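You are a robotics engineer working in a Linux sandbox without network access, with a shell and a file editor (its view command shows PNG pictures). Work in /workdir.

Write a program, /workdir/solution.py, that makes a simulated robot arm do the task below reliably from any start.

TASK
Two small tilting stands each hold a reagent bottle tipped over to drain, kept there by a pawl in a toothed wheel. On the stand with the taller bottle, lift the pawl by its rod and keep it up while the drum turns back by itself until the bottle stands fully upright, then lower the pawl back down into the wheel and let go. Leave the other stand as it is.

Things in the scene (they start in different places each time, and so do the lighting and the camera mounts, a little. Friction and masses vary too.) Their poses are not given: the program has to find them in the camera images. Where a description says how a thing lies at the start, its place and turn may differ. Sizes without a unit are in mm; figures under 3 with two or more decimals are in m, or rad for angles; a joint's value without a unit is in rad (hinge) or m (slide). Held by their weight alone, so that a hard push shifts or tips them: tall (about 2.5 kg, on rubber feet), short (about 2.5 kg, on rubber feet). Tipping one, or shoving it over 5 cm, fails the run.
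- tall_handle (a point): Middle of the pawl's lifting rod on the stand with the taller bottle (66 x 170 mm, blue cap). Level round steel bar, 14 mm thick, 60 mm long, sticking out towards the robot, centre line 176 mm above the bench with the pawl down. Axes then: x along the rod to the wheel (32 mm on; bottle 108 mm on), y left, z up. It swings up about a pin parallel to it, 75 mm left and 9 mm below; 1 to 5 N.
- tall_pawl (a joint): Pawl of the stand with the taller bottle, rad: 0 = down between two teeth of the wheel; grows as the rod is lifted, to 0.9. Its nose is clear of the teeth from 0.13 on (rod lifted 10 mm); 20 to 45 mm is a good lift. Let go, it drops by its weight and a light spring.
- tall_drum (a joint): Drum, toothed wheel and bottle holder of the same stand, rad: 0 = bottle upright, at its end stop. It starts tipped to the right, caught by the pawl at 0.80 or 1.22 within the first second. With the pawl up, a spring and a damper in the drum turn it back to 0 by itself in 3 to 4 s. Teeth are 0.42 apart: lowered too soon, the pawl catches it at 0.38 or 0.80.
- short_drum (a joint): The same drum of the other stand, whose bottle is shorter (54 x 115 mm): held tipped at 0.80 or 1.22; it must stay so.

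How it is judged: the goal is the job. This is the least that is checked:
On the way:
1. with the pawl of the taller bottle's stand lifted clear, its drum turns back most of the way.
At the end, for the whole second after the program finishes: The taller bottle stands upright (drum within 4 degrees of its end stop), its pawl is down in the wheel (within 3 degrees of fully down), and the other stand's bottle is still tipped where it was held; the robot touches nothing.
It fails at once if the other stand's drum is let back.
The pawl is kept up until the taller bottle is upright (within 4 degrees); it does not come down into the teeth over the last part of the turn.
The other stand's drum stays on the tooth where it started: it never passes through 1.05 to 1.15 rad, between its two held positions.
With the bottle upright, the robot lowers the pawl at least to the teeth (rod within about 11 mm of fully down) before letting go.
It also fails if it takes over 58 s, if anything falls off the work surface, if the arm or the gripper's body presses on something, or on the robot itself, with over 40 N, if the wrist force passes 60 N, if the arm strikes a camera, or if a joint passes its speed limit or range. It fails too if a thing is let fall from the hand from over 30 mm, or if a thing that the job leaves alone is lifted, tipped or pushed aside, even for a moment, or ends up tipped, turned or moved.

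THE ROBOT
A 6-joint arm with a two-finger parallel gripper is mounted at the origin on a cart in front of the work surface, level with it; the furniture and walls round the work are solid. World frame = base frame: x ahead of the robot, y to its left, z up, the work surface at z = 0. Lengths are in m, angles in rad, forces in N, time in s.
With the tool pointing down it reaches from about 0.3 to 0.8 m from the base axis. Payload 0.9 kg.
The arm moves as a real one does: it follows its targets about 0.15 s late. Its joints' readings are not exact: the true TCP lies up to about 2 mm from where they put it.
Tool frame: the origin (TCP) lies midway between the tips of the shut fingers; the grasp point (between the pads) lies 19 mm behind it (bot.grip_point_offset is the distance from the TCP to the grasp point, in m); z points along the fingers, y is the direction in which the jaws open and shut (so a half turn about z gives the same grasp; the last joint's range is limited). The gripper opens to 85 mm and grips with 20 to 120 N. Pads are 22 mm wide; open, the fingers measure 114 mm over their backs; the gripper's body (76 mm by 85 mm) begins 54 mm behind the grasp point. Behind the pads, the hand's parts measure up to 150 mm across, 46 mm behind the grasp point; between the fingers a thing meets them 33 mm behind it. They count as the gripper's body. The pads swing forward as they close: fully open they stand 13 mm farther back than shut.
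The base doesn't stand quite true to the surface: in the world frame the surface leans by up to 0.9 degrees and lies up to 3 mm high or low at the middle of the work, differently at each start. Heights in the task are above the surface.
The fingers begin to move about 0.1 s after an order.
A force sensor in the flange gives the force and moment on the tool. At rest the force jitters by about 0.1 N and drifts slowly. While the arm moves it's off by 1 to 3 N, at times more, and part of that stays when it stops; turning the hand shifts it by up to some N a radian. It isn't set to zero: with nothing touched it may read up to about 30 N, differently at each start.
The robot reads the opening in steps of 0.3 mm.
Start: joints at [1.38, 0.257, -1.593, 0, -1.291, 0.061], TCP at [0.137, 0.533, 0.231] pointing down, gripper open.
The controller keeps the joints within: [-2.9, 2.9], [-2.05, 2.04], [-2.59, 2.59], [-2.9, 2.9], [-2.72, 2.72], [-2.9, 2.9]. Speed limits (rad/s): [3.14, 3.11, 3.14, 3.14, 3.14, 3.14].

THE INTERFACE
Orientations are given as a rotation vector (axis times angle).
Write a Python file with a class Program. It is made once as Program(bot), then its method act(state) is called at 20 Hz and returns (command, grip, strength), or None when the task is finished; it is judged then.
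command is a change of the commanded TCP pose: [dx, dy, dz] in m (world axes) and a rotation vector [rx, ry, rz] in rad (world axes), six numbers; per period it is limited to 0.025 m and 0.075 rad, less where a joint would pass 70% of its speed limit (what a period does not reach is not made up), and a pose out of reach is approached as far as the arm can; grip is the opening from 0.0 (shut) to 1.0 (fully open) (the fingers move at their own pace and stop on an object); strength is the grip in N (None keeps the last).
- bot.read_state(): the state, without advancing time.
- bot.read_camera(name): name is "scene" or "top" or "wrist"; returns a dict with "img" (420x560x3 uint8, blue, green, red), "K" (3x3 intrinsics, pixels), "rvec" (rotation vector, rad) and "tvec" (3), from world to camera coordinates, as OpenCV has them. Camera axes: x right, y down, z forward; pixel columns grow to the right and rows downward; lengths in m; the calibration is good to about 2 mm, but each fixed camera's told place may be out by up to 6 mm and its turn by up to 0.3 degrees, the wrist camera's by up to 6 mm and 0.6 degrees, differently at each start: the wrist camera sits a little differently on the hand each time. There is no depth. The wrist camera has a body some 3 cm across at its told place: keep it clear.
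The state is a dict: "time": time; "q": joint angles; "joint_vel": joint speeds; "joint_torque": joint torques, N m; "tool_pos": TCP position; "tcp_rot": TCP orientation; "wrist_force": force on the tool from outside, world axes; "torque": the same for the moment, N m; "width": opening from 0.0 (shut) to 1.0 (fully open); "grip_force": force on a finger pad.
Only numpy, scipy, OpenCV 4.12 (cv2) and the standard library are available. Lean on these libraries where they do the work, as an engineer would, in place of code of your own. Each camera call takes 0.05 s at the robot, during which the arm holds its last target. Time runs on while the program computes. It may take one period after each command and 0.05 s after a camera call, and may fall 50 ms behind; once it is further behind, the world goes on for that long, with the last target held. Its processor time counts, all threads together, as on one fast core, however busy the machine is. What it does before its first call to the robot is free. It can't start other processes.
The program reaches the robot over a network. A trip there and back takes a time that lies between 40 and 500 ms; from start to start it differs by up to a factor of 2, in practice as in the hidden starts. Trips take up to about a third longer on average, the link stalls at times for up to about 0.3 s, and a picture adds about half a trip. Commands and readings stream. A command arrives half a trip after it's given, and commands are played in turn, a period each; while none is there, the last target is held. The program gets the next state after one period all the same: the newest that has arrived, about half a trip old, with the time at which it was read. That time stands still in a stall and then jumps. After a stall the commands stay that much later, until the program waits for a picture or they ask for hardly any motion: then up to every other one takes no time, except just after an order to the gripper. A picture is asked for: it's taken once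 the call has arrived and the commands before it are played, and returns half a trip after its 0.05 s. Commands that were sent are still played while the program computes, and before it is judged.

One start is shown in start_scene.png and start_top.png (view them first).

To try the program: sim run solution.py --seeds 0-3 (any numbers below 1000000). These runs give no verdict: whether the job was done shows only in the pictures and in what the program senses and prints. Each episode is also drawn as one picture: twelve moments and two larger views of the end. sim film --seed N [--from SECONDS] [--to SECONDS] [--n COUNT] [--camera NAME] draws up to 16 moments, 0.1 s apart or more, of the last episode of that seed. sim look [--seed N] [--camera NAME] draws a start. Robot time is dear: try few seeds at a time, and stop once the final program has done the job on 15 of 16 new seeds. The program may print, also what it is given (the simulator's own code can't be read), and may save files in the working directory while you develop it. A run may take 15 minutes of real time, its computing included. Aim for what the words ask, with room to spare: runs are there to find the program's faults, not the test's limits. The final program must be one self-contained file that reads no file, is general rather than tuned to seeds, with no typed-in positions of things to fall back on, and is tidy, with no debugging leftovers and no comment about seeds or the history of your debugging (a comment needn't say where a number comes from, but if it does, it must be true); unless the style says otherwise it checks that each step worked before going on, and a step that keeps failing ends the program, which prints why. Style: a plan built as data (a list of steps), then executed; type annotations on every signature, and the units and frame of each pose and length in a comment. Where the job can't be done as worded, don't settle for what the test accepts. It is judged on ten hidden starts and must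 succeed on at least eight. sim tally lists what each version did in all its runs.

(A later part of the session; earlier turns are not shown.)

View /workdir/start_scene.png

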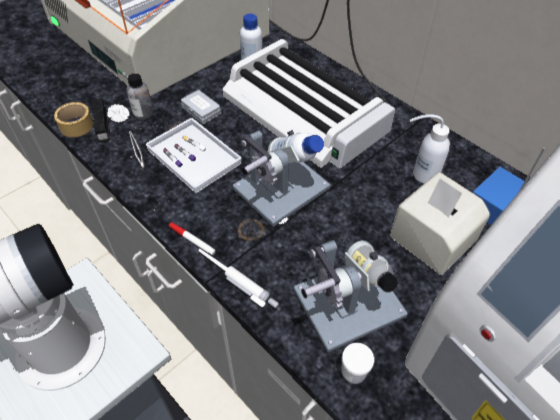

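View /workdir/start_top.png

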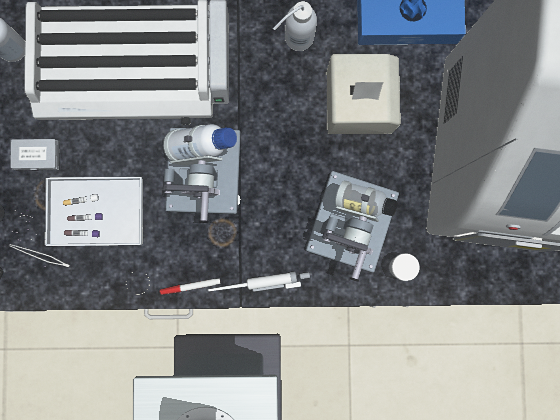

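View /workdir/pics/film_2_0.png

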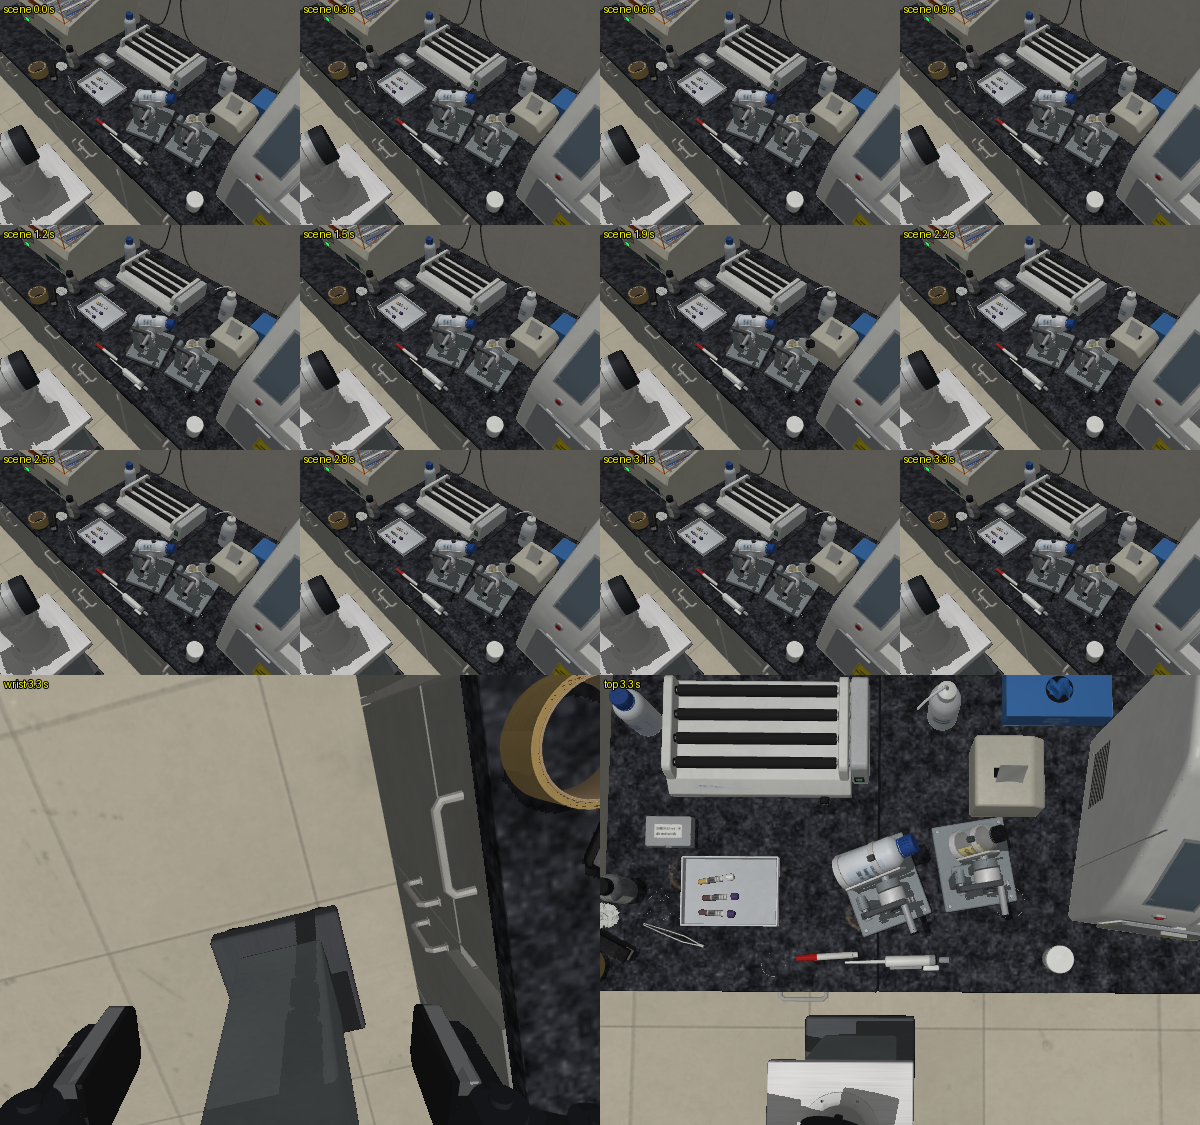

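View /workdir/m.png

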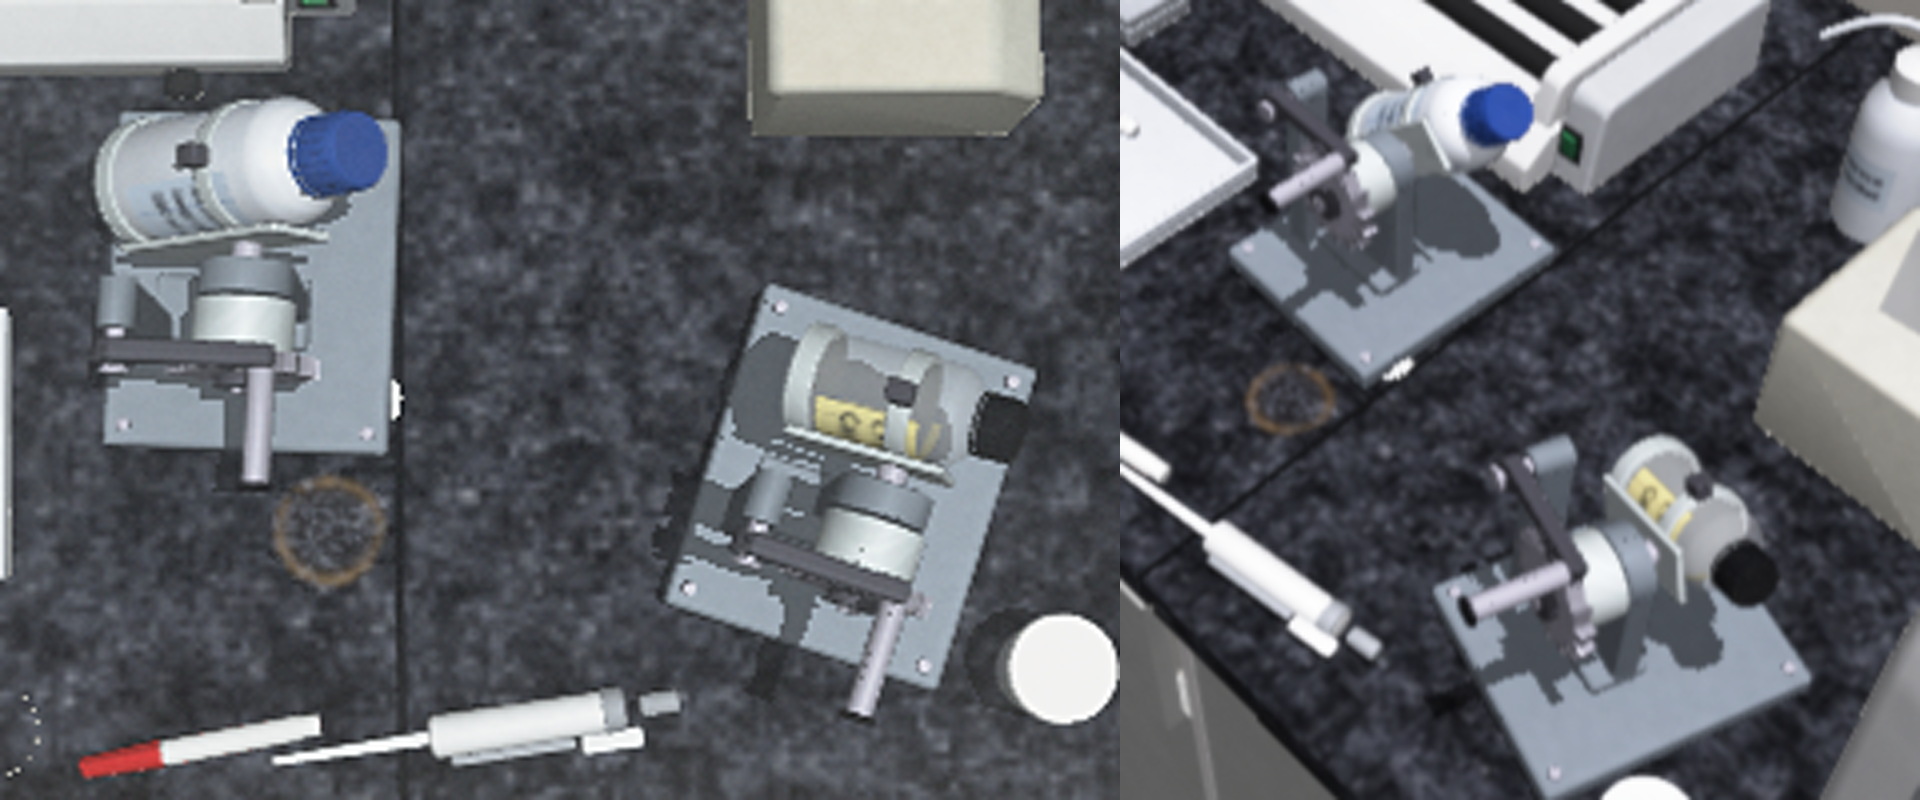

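```bash
cd /workdir; for s in $(seq 0 19); do p=$(sim look --seed $s --camera top | awk '{print $2}'); cp $p data/top_$s.png; done; python3 -c "
import cv2,numpy as np
im=[cv2.resize(cv2.imread(f'data/top_{i}.png')[80:320,130:450],None,fx=1.5,fy=1.5,interpolation=cv2.INTER_CUBIC) for i in range(20)]
cv2.imwrite('m.png',np.vstack([np.hstack(im[i:i+4]) for i in range(0,20,4)]))"
```

View /workdir/m.png

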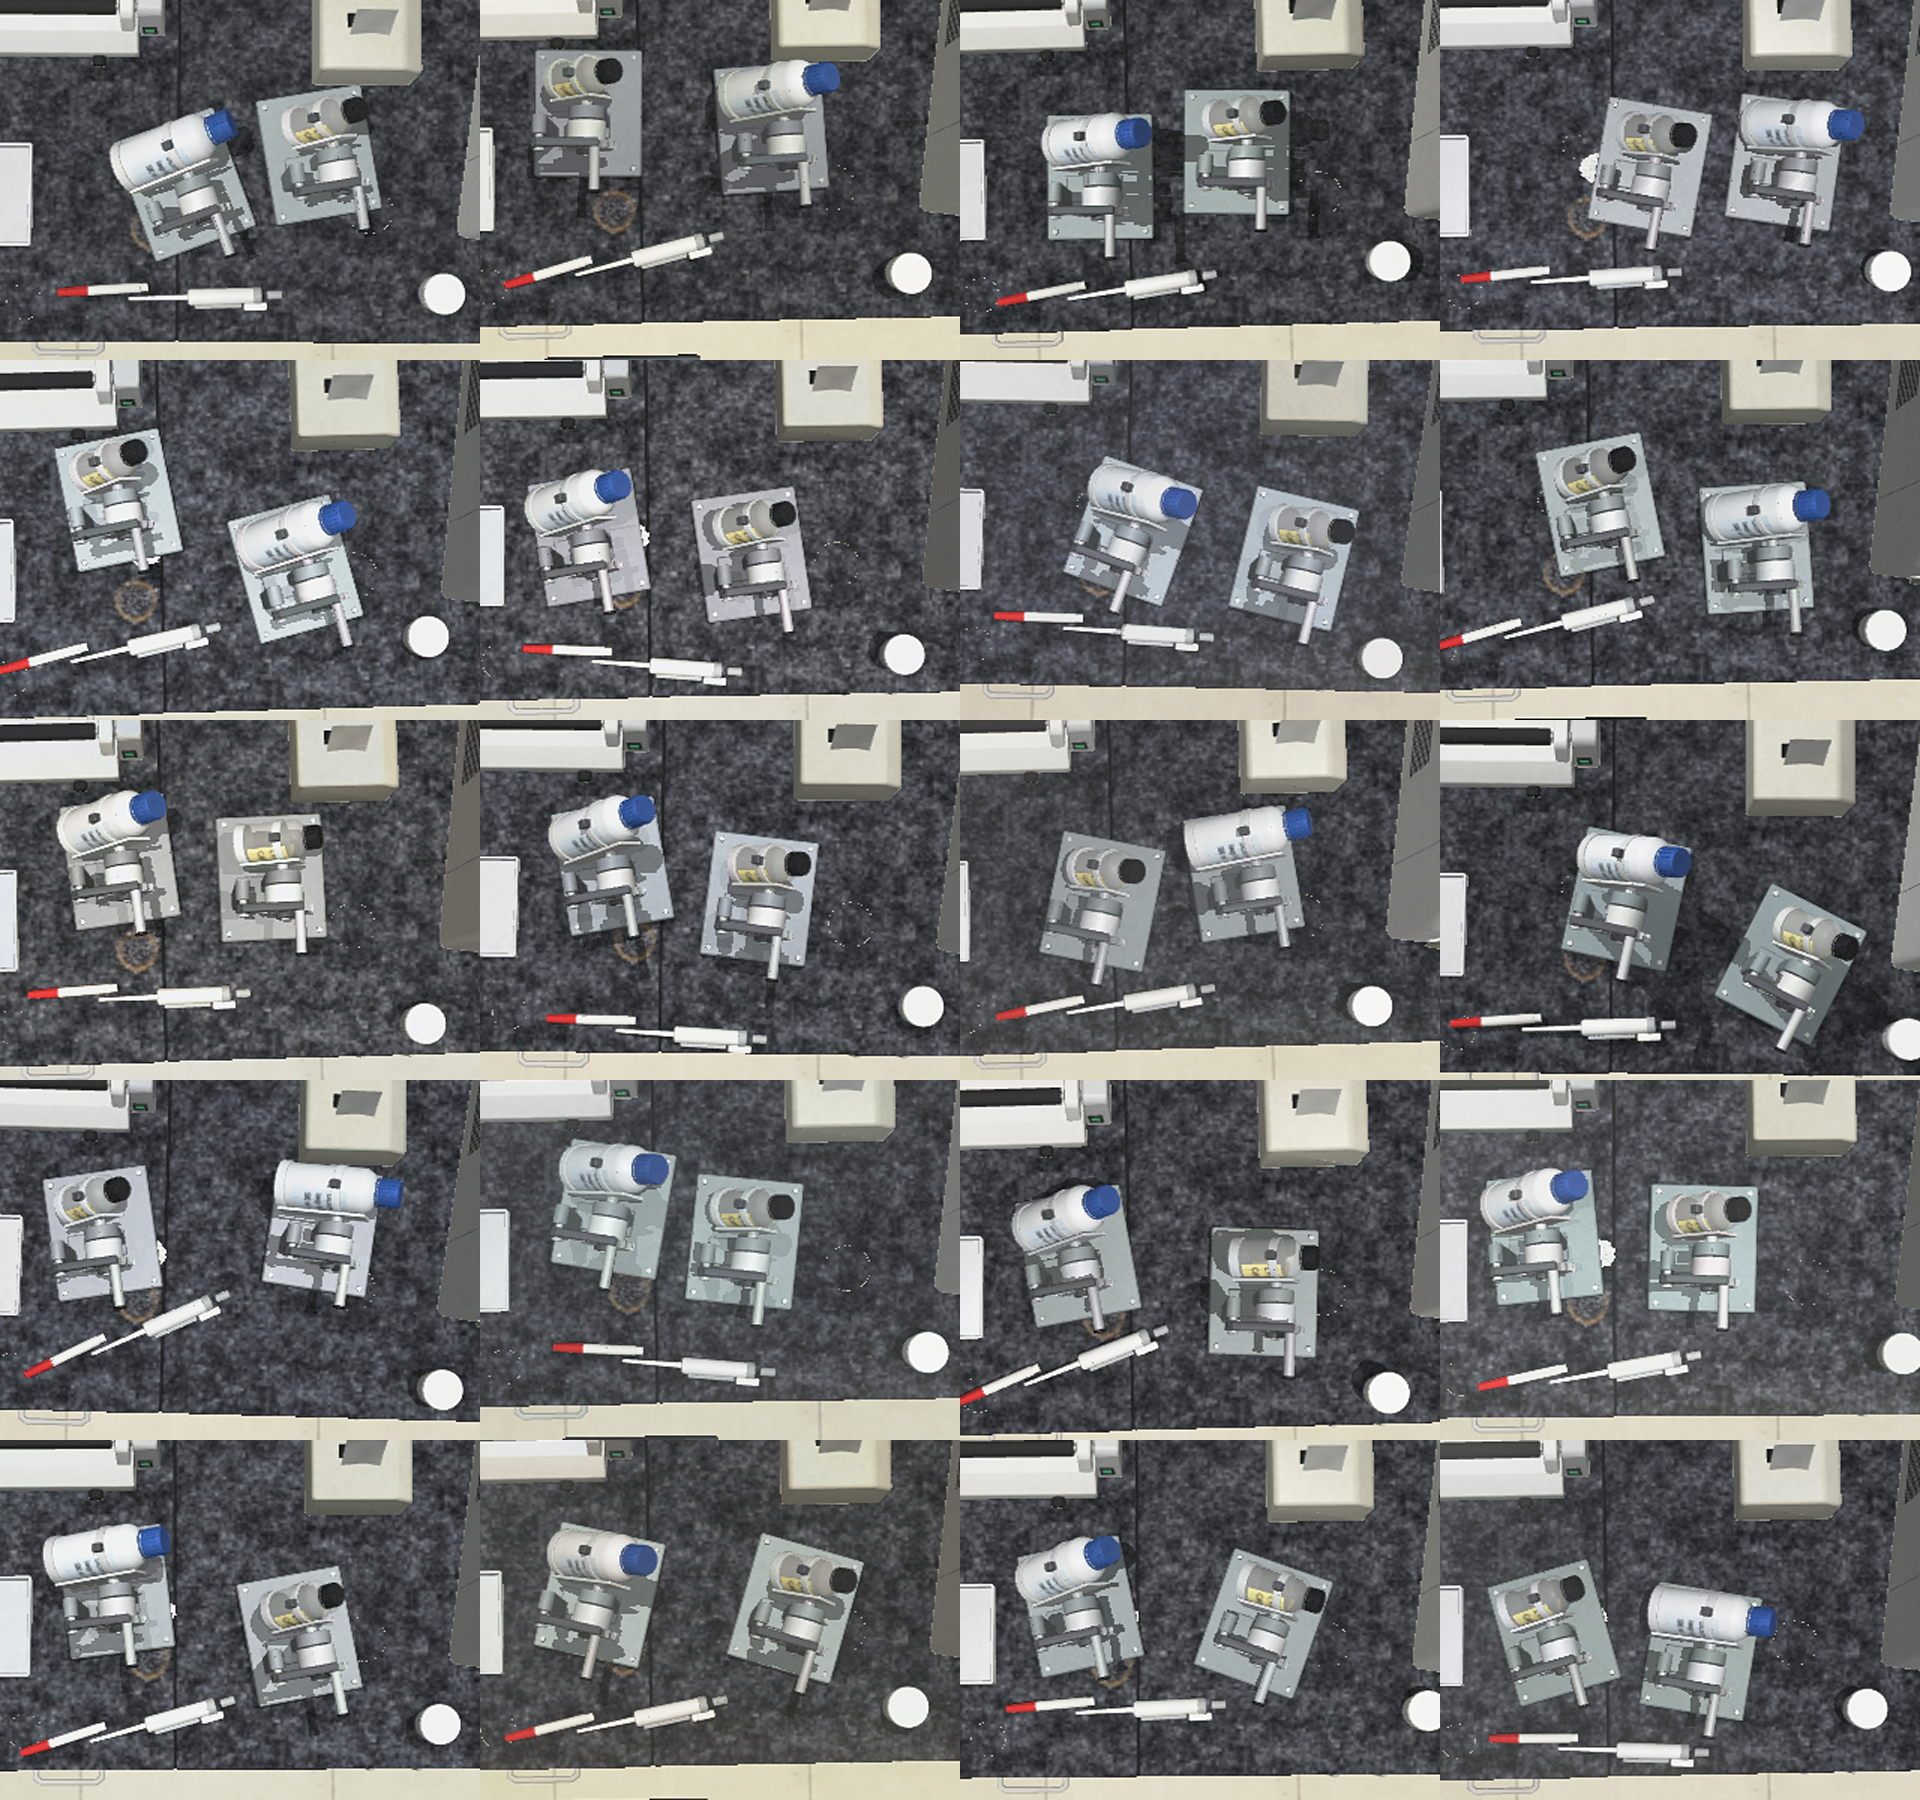

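```bash
cd /workdir; cat > probe1.py <<'E'
import numpy as np, cv2, pickle, time, os
from scipy.spatial.transform import Rotation as R
np.set_printoptions(precision=4,suppress=True)
def ray(f,uv):
    Rm=R.from_rotvec(np.ravel(f['rvec'])).as_matrix(); c=-Rm.T@np.ravel(f['tvec'])
    d=Rm.T@np.linalg.solve(f['K'],[*uv,1]); return c,d/np.linalg.norm(d)
def blobs(f):
    h=cv2.cvtColor(f['img'],cv2.COLOR_BGR2HSV); m=cv2.inRange(h,(102,130,50),(122,255,255))
    n,l,s,c=cv2.connectedComponentsWithStats(m)
    return [(c[i],s[i,4]) for i in range(1,n) if s[i,4]>60]
def down(y): return R.from_euler('z',y)*R.from_euler('x',np.pi)
class Program:
    def __init__(s,bot):
        s.bot=bot; s.g=s.run(); s.d=[]
    def act(s,st):
        s.st=st
        return next(s.g,None)
    def wait(s,n):
        for i in range(n): yield np.zeros(6),1.0,None
    def move(s,p,r,v=.25):
        p=np.array(p);dp=p-s.p; dr=(r*s.r.inv()).as_rotvec()
        n=int(max(np.linalg.norm(dp)/v,np.linalg.norm(dr)/.7,.3)*30)
        u=np.diff((1-np.cos(np.linspace(0,np.pi,n+1)))/2)
        for k in u: yield np.r_[dp*k,dr*k],1.0,None
        s.p,s.r=p,r
    def snap(s,c):
        f=s.bot.read_camera(c); f['st']=s.bot.read_state(); f['name']=c; s.d.append(f); return f
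    def run(s):
        s.p=s.st['tool_pos'].copy(); s.r=R.from_rotvec(s.st['tcp_rot'])
        yield from s.move(s.p+[0,0,.13],s.r)
        a,b=s.snap('top'),s.snap('scene')
        best=[]
        for u,n in blobs(a):
            for v,m in blobs(b):
                (c1,d1),(c2,d2)=ray(a,u),ray(b,v)
                t=np.linalg.lstsq(np.c_[d1,-d2],c2-c1,rcond=None)[0]
                p,q=c1+t[0]*d1,c2+t[1]*d2
                if np.linalg.norm(p-q)<.02: print((p+q)/2,np.linalg.norm(p-q),n,m); best.append((p+q)/2)
        cap=min(best,key=lambda p:np.hypot(*p[:2]))
        rod=cap+[-.108,.06,0]
        yield from s.move([.36,.3,.36],down(.7))
        for off,z,yaw in [((0,0),.34,0),((-.12,0),.30,0),((-.03,0),.28,0),((0,0),.30,1.2),((0,0),.30,-1.2)]:
            yield from s.move([rod[0]+off[0],rod[1]+off[1],z],down(yaw))
            yield from s.wait(10)
            s.snap('wrist'); print(s.st['time'],s.p,s.st['tool_pos'],s.st['q'],s.st['wrist_force'])
        pickle.dump(s.d,open(f'data/p1_{cap[0]*1000:.0f}_{cap[1]*1000:.0f}.pkl','wb'))
E
sim run probe1.py --seeds 1-3; ls data/*.pkl
python3 -c "
import cv2,numpy as np,pickle,glob
rows=[np.hstack([f['img'] for f in pickle.load(open(p,'rb'))[2:]]) for p in sorted(glob.glob('data/p1_*'))]
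m=np.vstack(rows);cv2.imwrite('m.png',m[:,:1680]);cv2.imwrite('m2.png',m[:,1680:])"
```

View /workdir/m.png

View /workdir/m2.png

```text
seed 1: ran (21.23 s)
  peaks (forces smoothed over 0.04 s; joint_speed as a share of its limit): {'wrist_N': 1.29, 'joint_speed': 0.24}
  printed:
    [ 0.6377 -0.3292  0.1715] 0.008755859168373377 390 392
    7.2667 [ 0.5297 -0.2692  0.34  ] [ 0.5298 -0.2687  0.3408] [-0.4134  0.323  -1.2706  0.0001 -1.5467 -0.4138] [-6.0382 -4.6145 -2.0665]
    8.8417 [ 0.4097 -0.2692  0.3   ] [ 0.4103 -0.2692  0.3001] [-0.5128  0.0796 -1.6454  0.0001 -1.4174 -0.513 ] [-5.7789 -4.6505 -1.684 ]
    10.2167 [ 0.4997 -0.2692  0.28  ] [ 0.499  -0.2693  0.281 ] [-0.4365  0.2695 -1.4679  0.0005 -1.4022 -0.4357] [-5.4063 -4.7645 -2.154 ]
    13.6083 [ 0.5297 -0.2692  0.3   ] [ 0.5298 -0.2689  0.3006] [-0.4142  0.3309 -1.3474  0.001  -1.4632 -1.6142] [ 0.5056 -4.8198 -1.9976]
    19.5333 [ 0.5297 -0.2692  0.3   ] [ 0.5301 -0.2689  0.3007] [-0.4132  0.3309 -1.3474 -0.0006 -1.4625  0.7869] [-7.3899  1.0785 -2.2264]
seed 2: ran (20.1 s)
  peaks (forces smoothed over 0.04 s; joint_speed as a share of its limit): {'wrist_N': 1.19, 'joint_speed': 0.23}
  printed:
    [ 0.58   -0.0924  0.1722] 0.00757091755091178 386 326
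    5.8667 [ 0.472  -0.0324  0.34  ] [ 0.4718 -0.0318  0.3406] [ 0.0032  0.0235 -1.616   0.0001 -1.5008  0.0025] [-2.5506 -3.0899 -6.4946]
    7.4917 [ 0.352  -0.0324  0.3   ] [ 0.3531 -0.0324  0.3006] [ 0.0025 -0.2626 -1.9587  0.0001 -1.4448  0.0025] [-2.2633 -2.6453 -6.754 ]
    8.9333 [ 0.442  -0.0324  0.28  ] [ 0.4409 -0.0322  0.2808] [ 0.0025 -0.0323 -1.8021  0.0001 -1.3703  0.0033] [-2.0563 -2.628  -7.1184]
    12.35 [ 0.472  -0.0324  0.3   ] [ 0.4722 -0.0321  0.3006] [ 0.0025  0.0358 -1.6905  0.0001 -1.4143 -1.1978] [ 0.0204 -2.1897 -7.043 ]
    18.325 [ 0.472  -0.0324  0.3   ] [ 0.4721 -0.0326  0.3007] [ 0.002   0.0358 -1.6904 -0.0008 -1.4149  1.2029] [-3.7662 -0.8322 -6.3394]
seed 3: ran (21.42 s)
  peaks (forces smoothed over 0.04 s; joint_speed as a share of its limit): {'wrist_N': 1.29, 'joint_speed': 0.23}
  printed:
    [ 0.5802 -0.407   0.1771] 0.004663155044567234 403 466
    7.5583 [ 0.4722 -0.347   0.34  ] [ 0.4723 -0.3466  0.3408] [-0.5763  0.3021 -1.2972  0.0001 -1.5411 -0.5767] [ 2.2754 -1.8462 -0.2304]
    9.125 [ 0.3522 -0.347   0.3   ] [ 0.3527 -0.3469  0.3002] [-0.7101  0.0892 -1.6349  0.0006 -1.4181 -0.7104] [ 2.837 -2.059 -0.005]
    10.4667 [ 0.4422 -0.347   0.28  ] [ 0.4416 -0.3469  0.281 ] [-0.6071  0.2564 -1.4839  0.001  -1.3996 -0.6064] [ 1.675  -1.7723 -0.1555]
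    13.825 [ 0.4722 -0.347   0.3   ] [ 0.4724 -0.3468  0.3006] [-0.5769  0.3106 -1.3735  0.001  -1.4575 -1.7768] [ 2.2092 -0.4328  0.0757]
    19.7333 [ 0.4722 -0.347   0.3   ] [ 0.4727 -0.3469  0.3006] [-0.576   0.3106 -1.3734 -0.0005 -1.4565  0.624 ] [ 0.9001 -2.9187  0.0467]
seed 1 drawn, picture: /workdir/pics/film_5_1.png
seed 2 drawn, picture: /workdir/pics/film_5_2.png
seed 3 drawn, picture: /workdir/pics/film_5_3.png
3 run
data/p0_1799216548.pkl
data/p1_580_-407.pkl
data/p1_580_-92.pkl
data/p1_638_-329.pkl
```

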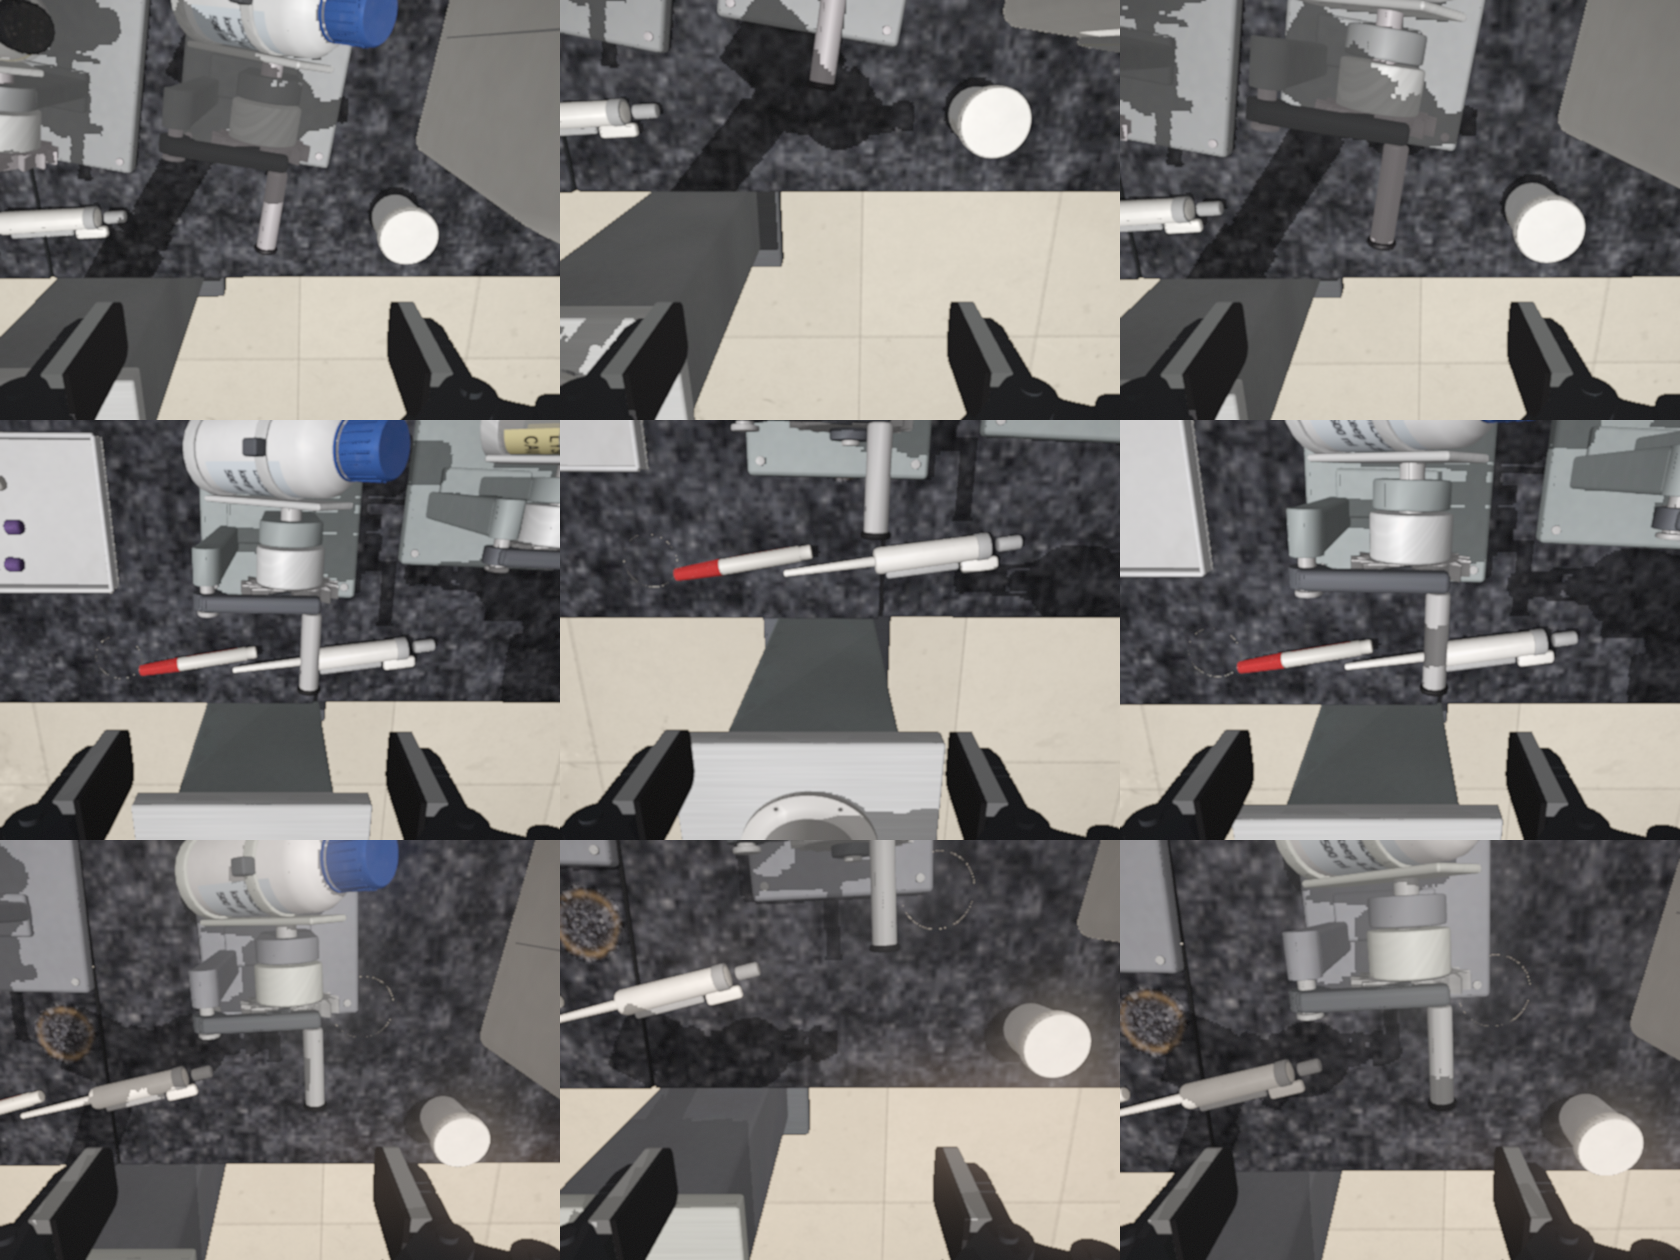

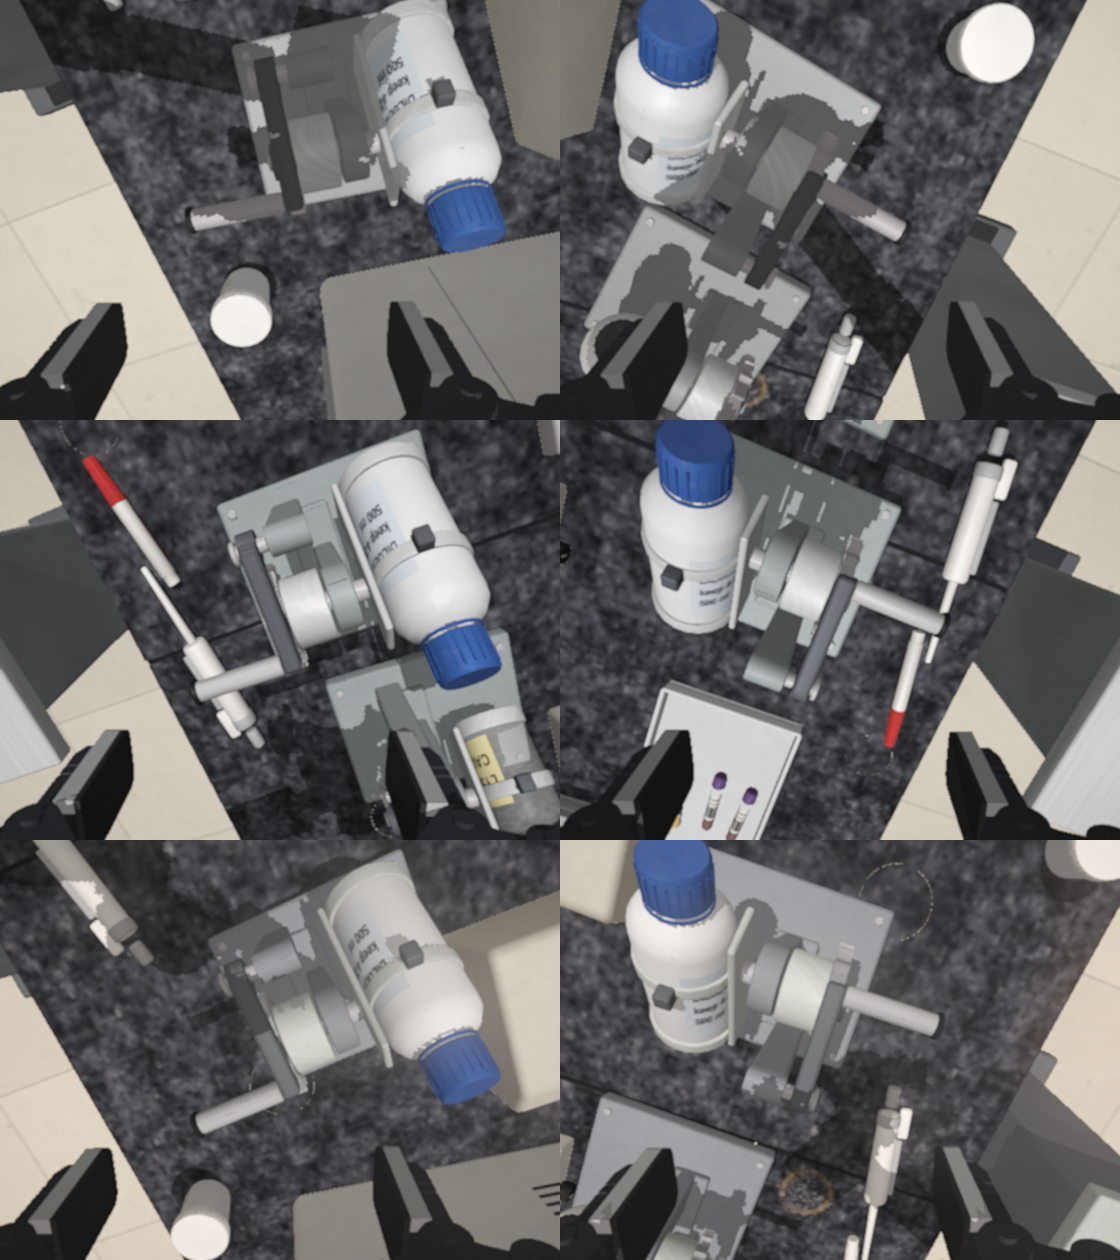

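```bash
cd /workdir; cat > tools.py <<'E'
import cv2,numpy as np,pickle,glob
from scipy.spatial.transform import Rotation as R
np.set_printoptions(precision=4,suppress=True,linewidth=150)
def load(p): return pickle.load(open(p,'rb'))
def cam(f):
    Rm=R.from_rotvec(np.ravel(f['rvec'])).as_matrix(); return Rm,-Rm.T@np.ravel(f['tvec'])
def proj(f,P):
    Rm,c=cam(f); q=(np.asarray(P)-c)@Rm.T@f['K'].T; return q[...,:2]/q[...,2:]
def zoom(img,x0,y0,x1,y1,k=4,gamma=1):
    z=cv2.resize(img[y0:y1,x0:x1],None,fx=k,fy=k,interpolation=cv2.INTER_CUBIC)
    return (255*(z/255.)**gamma).astype(np.uint8)
E
python3 -c "
from tools import *
d=load('data/p1_580_-92.pkl')
for f in d[2:]:
    Rm,c=cam(f); T=R.from_rotvec(f['st']['tcp_rot']).as_matrix()
    print(T.T@(c-f['st']['tool_pos']),R.from_matrix(T.T@Rm.T).as_rotvec())
f=d[4]
P=[[x,y,z] for y in (-.0425,.0425) for x in (-.011,.011) for z in (-.013,-.0505)]
T=R.from_rotvec(f['st']['tcp_rot']); print(np.c_[P,proj(f,T.apply(P)+f['st']['tool_pos'])])
cv2.imwrite('m.png',np.vstack([zoom(load(p)[3]['img'],0,290,560,420,3,.6) for p in sorted(glob.glob('data/p1*'))]))
cv2.imwrite('m2.png',np.hstack([zoom(d[4]['img'],150,0,390,290,4,.7),zoom(d[6]['img'],160,0,400,290,4,.7)]))
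"
```

View /workdir/m.png

View /workdir/m2.png

```text
[ 0.0827  0.009  -0.1419] [-0.2583 -0.2573  1.5545]
[ 0.0831  0.0092 -0.1417] [-0.2587 -0.2578  1.5546]
[ 0.0825  0.0093 -0.1423] [-0.2576 -0.2568  1.5551]
[ 0.0828  0.0093 -0.1419] [-0.2583 -0.2573  1.5548]
[ 0.0829  0.0093 -0.1419] [-0.2583 -0.2575  1.5551]
[[ -0.011   -0.0425  -0.013  132.3845 348.8697]
 [ -0.011   -0.0425  -0.0505  86.1258 437.0937]
 [  0.011   -0.0425  -0.013  124.979  291.2859]
 [  0.011   -0.0425  -0.0505  73.3486 366.595 ]
 [ -0.011    0.0425  -0.013  382.6006 348.8906]
 [ -0.011    0.0425  -0.0505 412.2538 437.0863]
 [  0.011    0.0425  -0.013  387.3774 291.3261]
 [  0.011    0.0425  -0.0505 420.4824 366.6166]]
```

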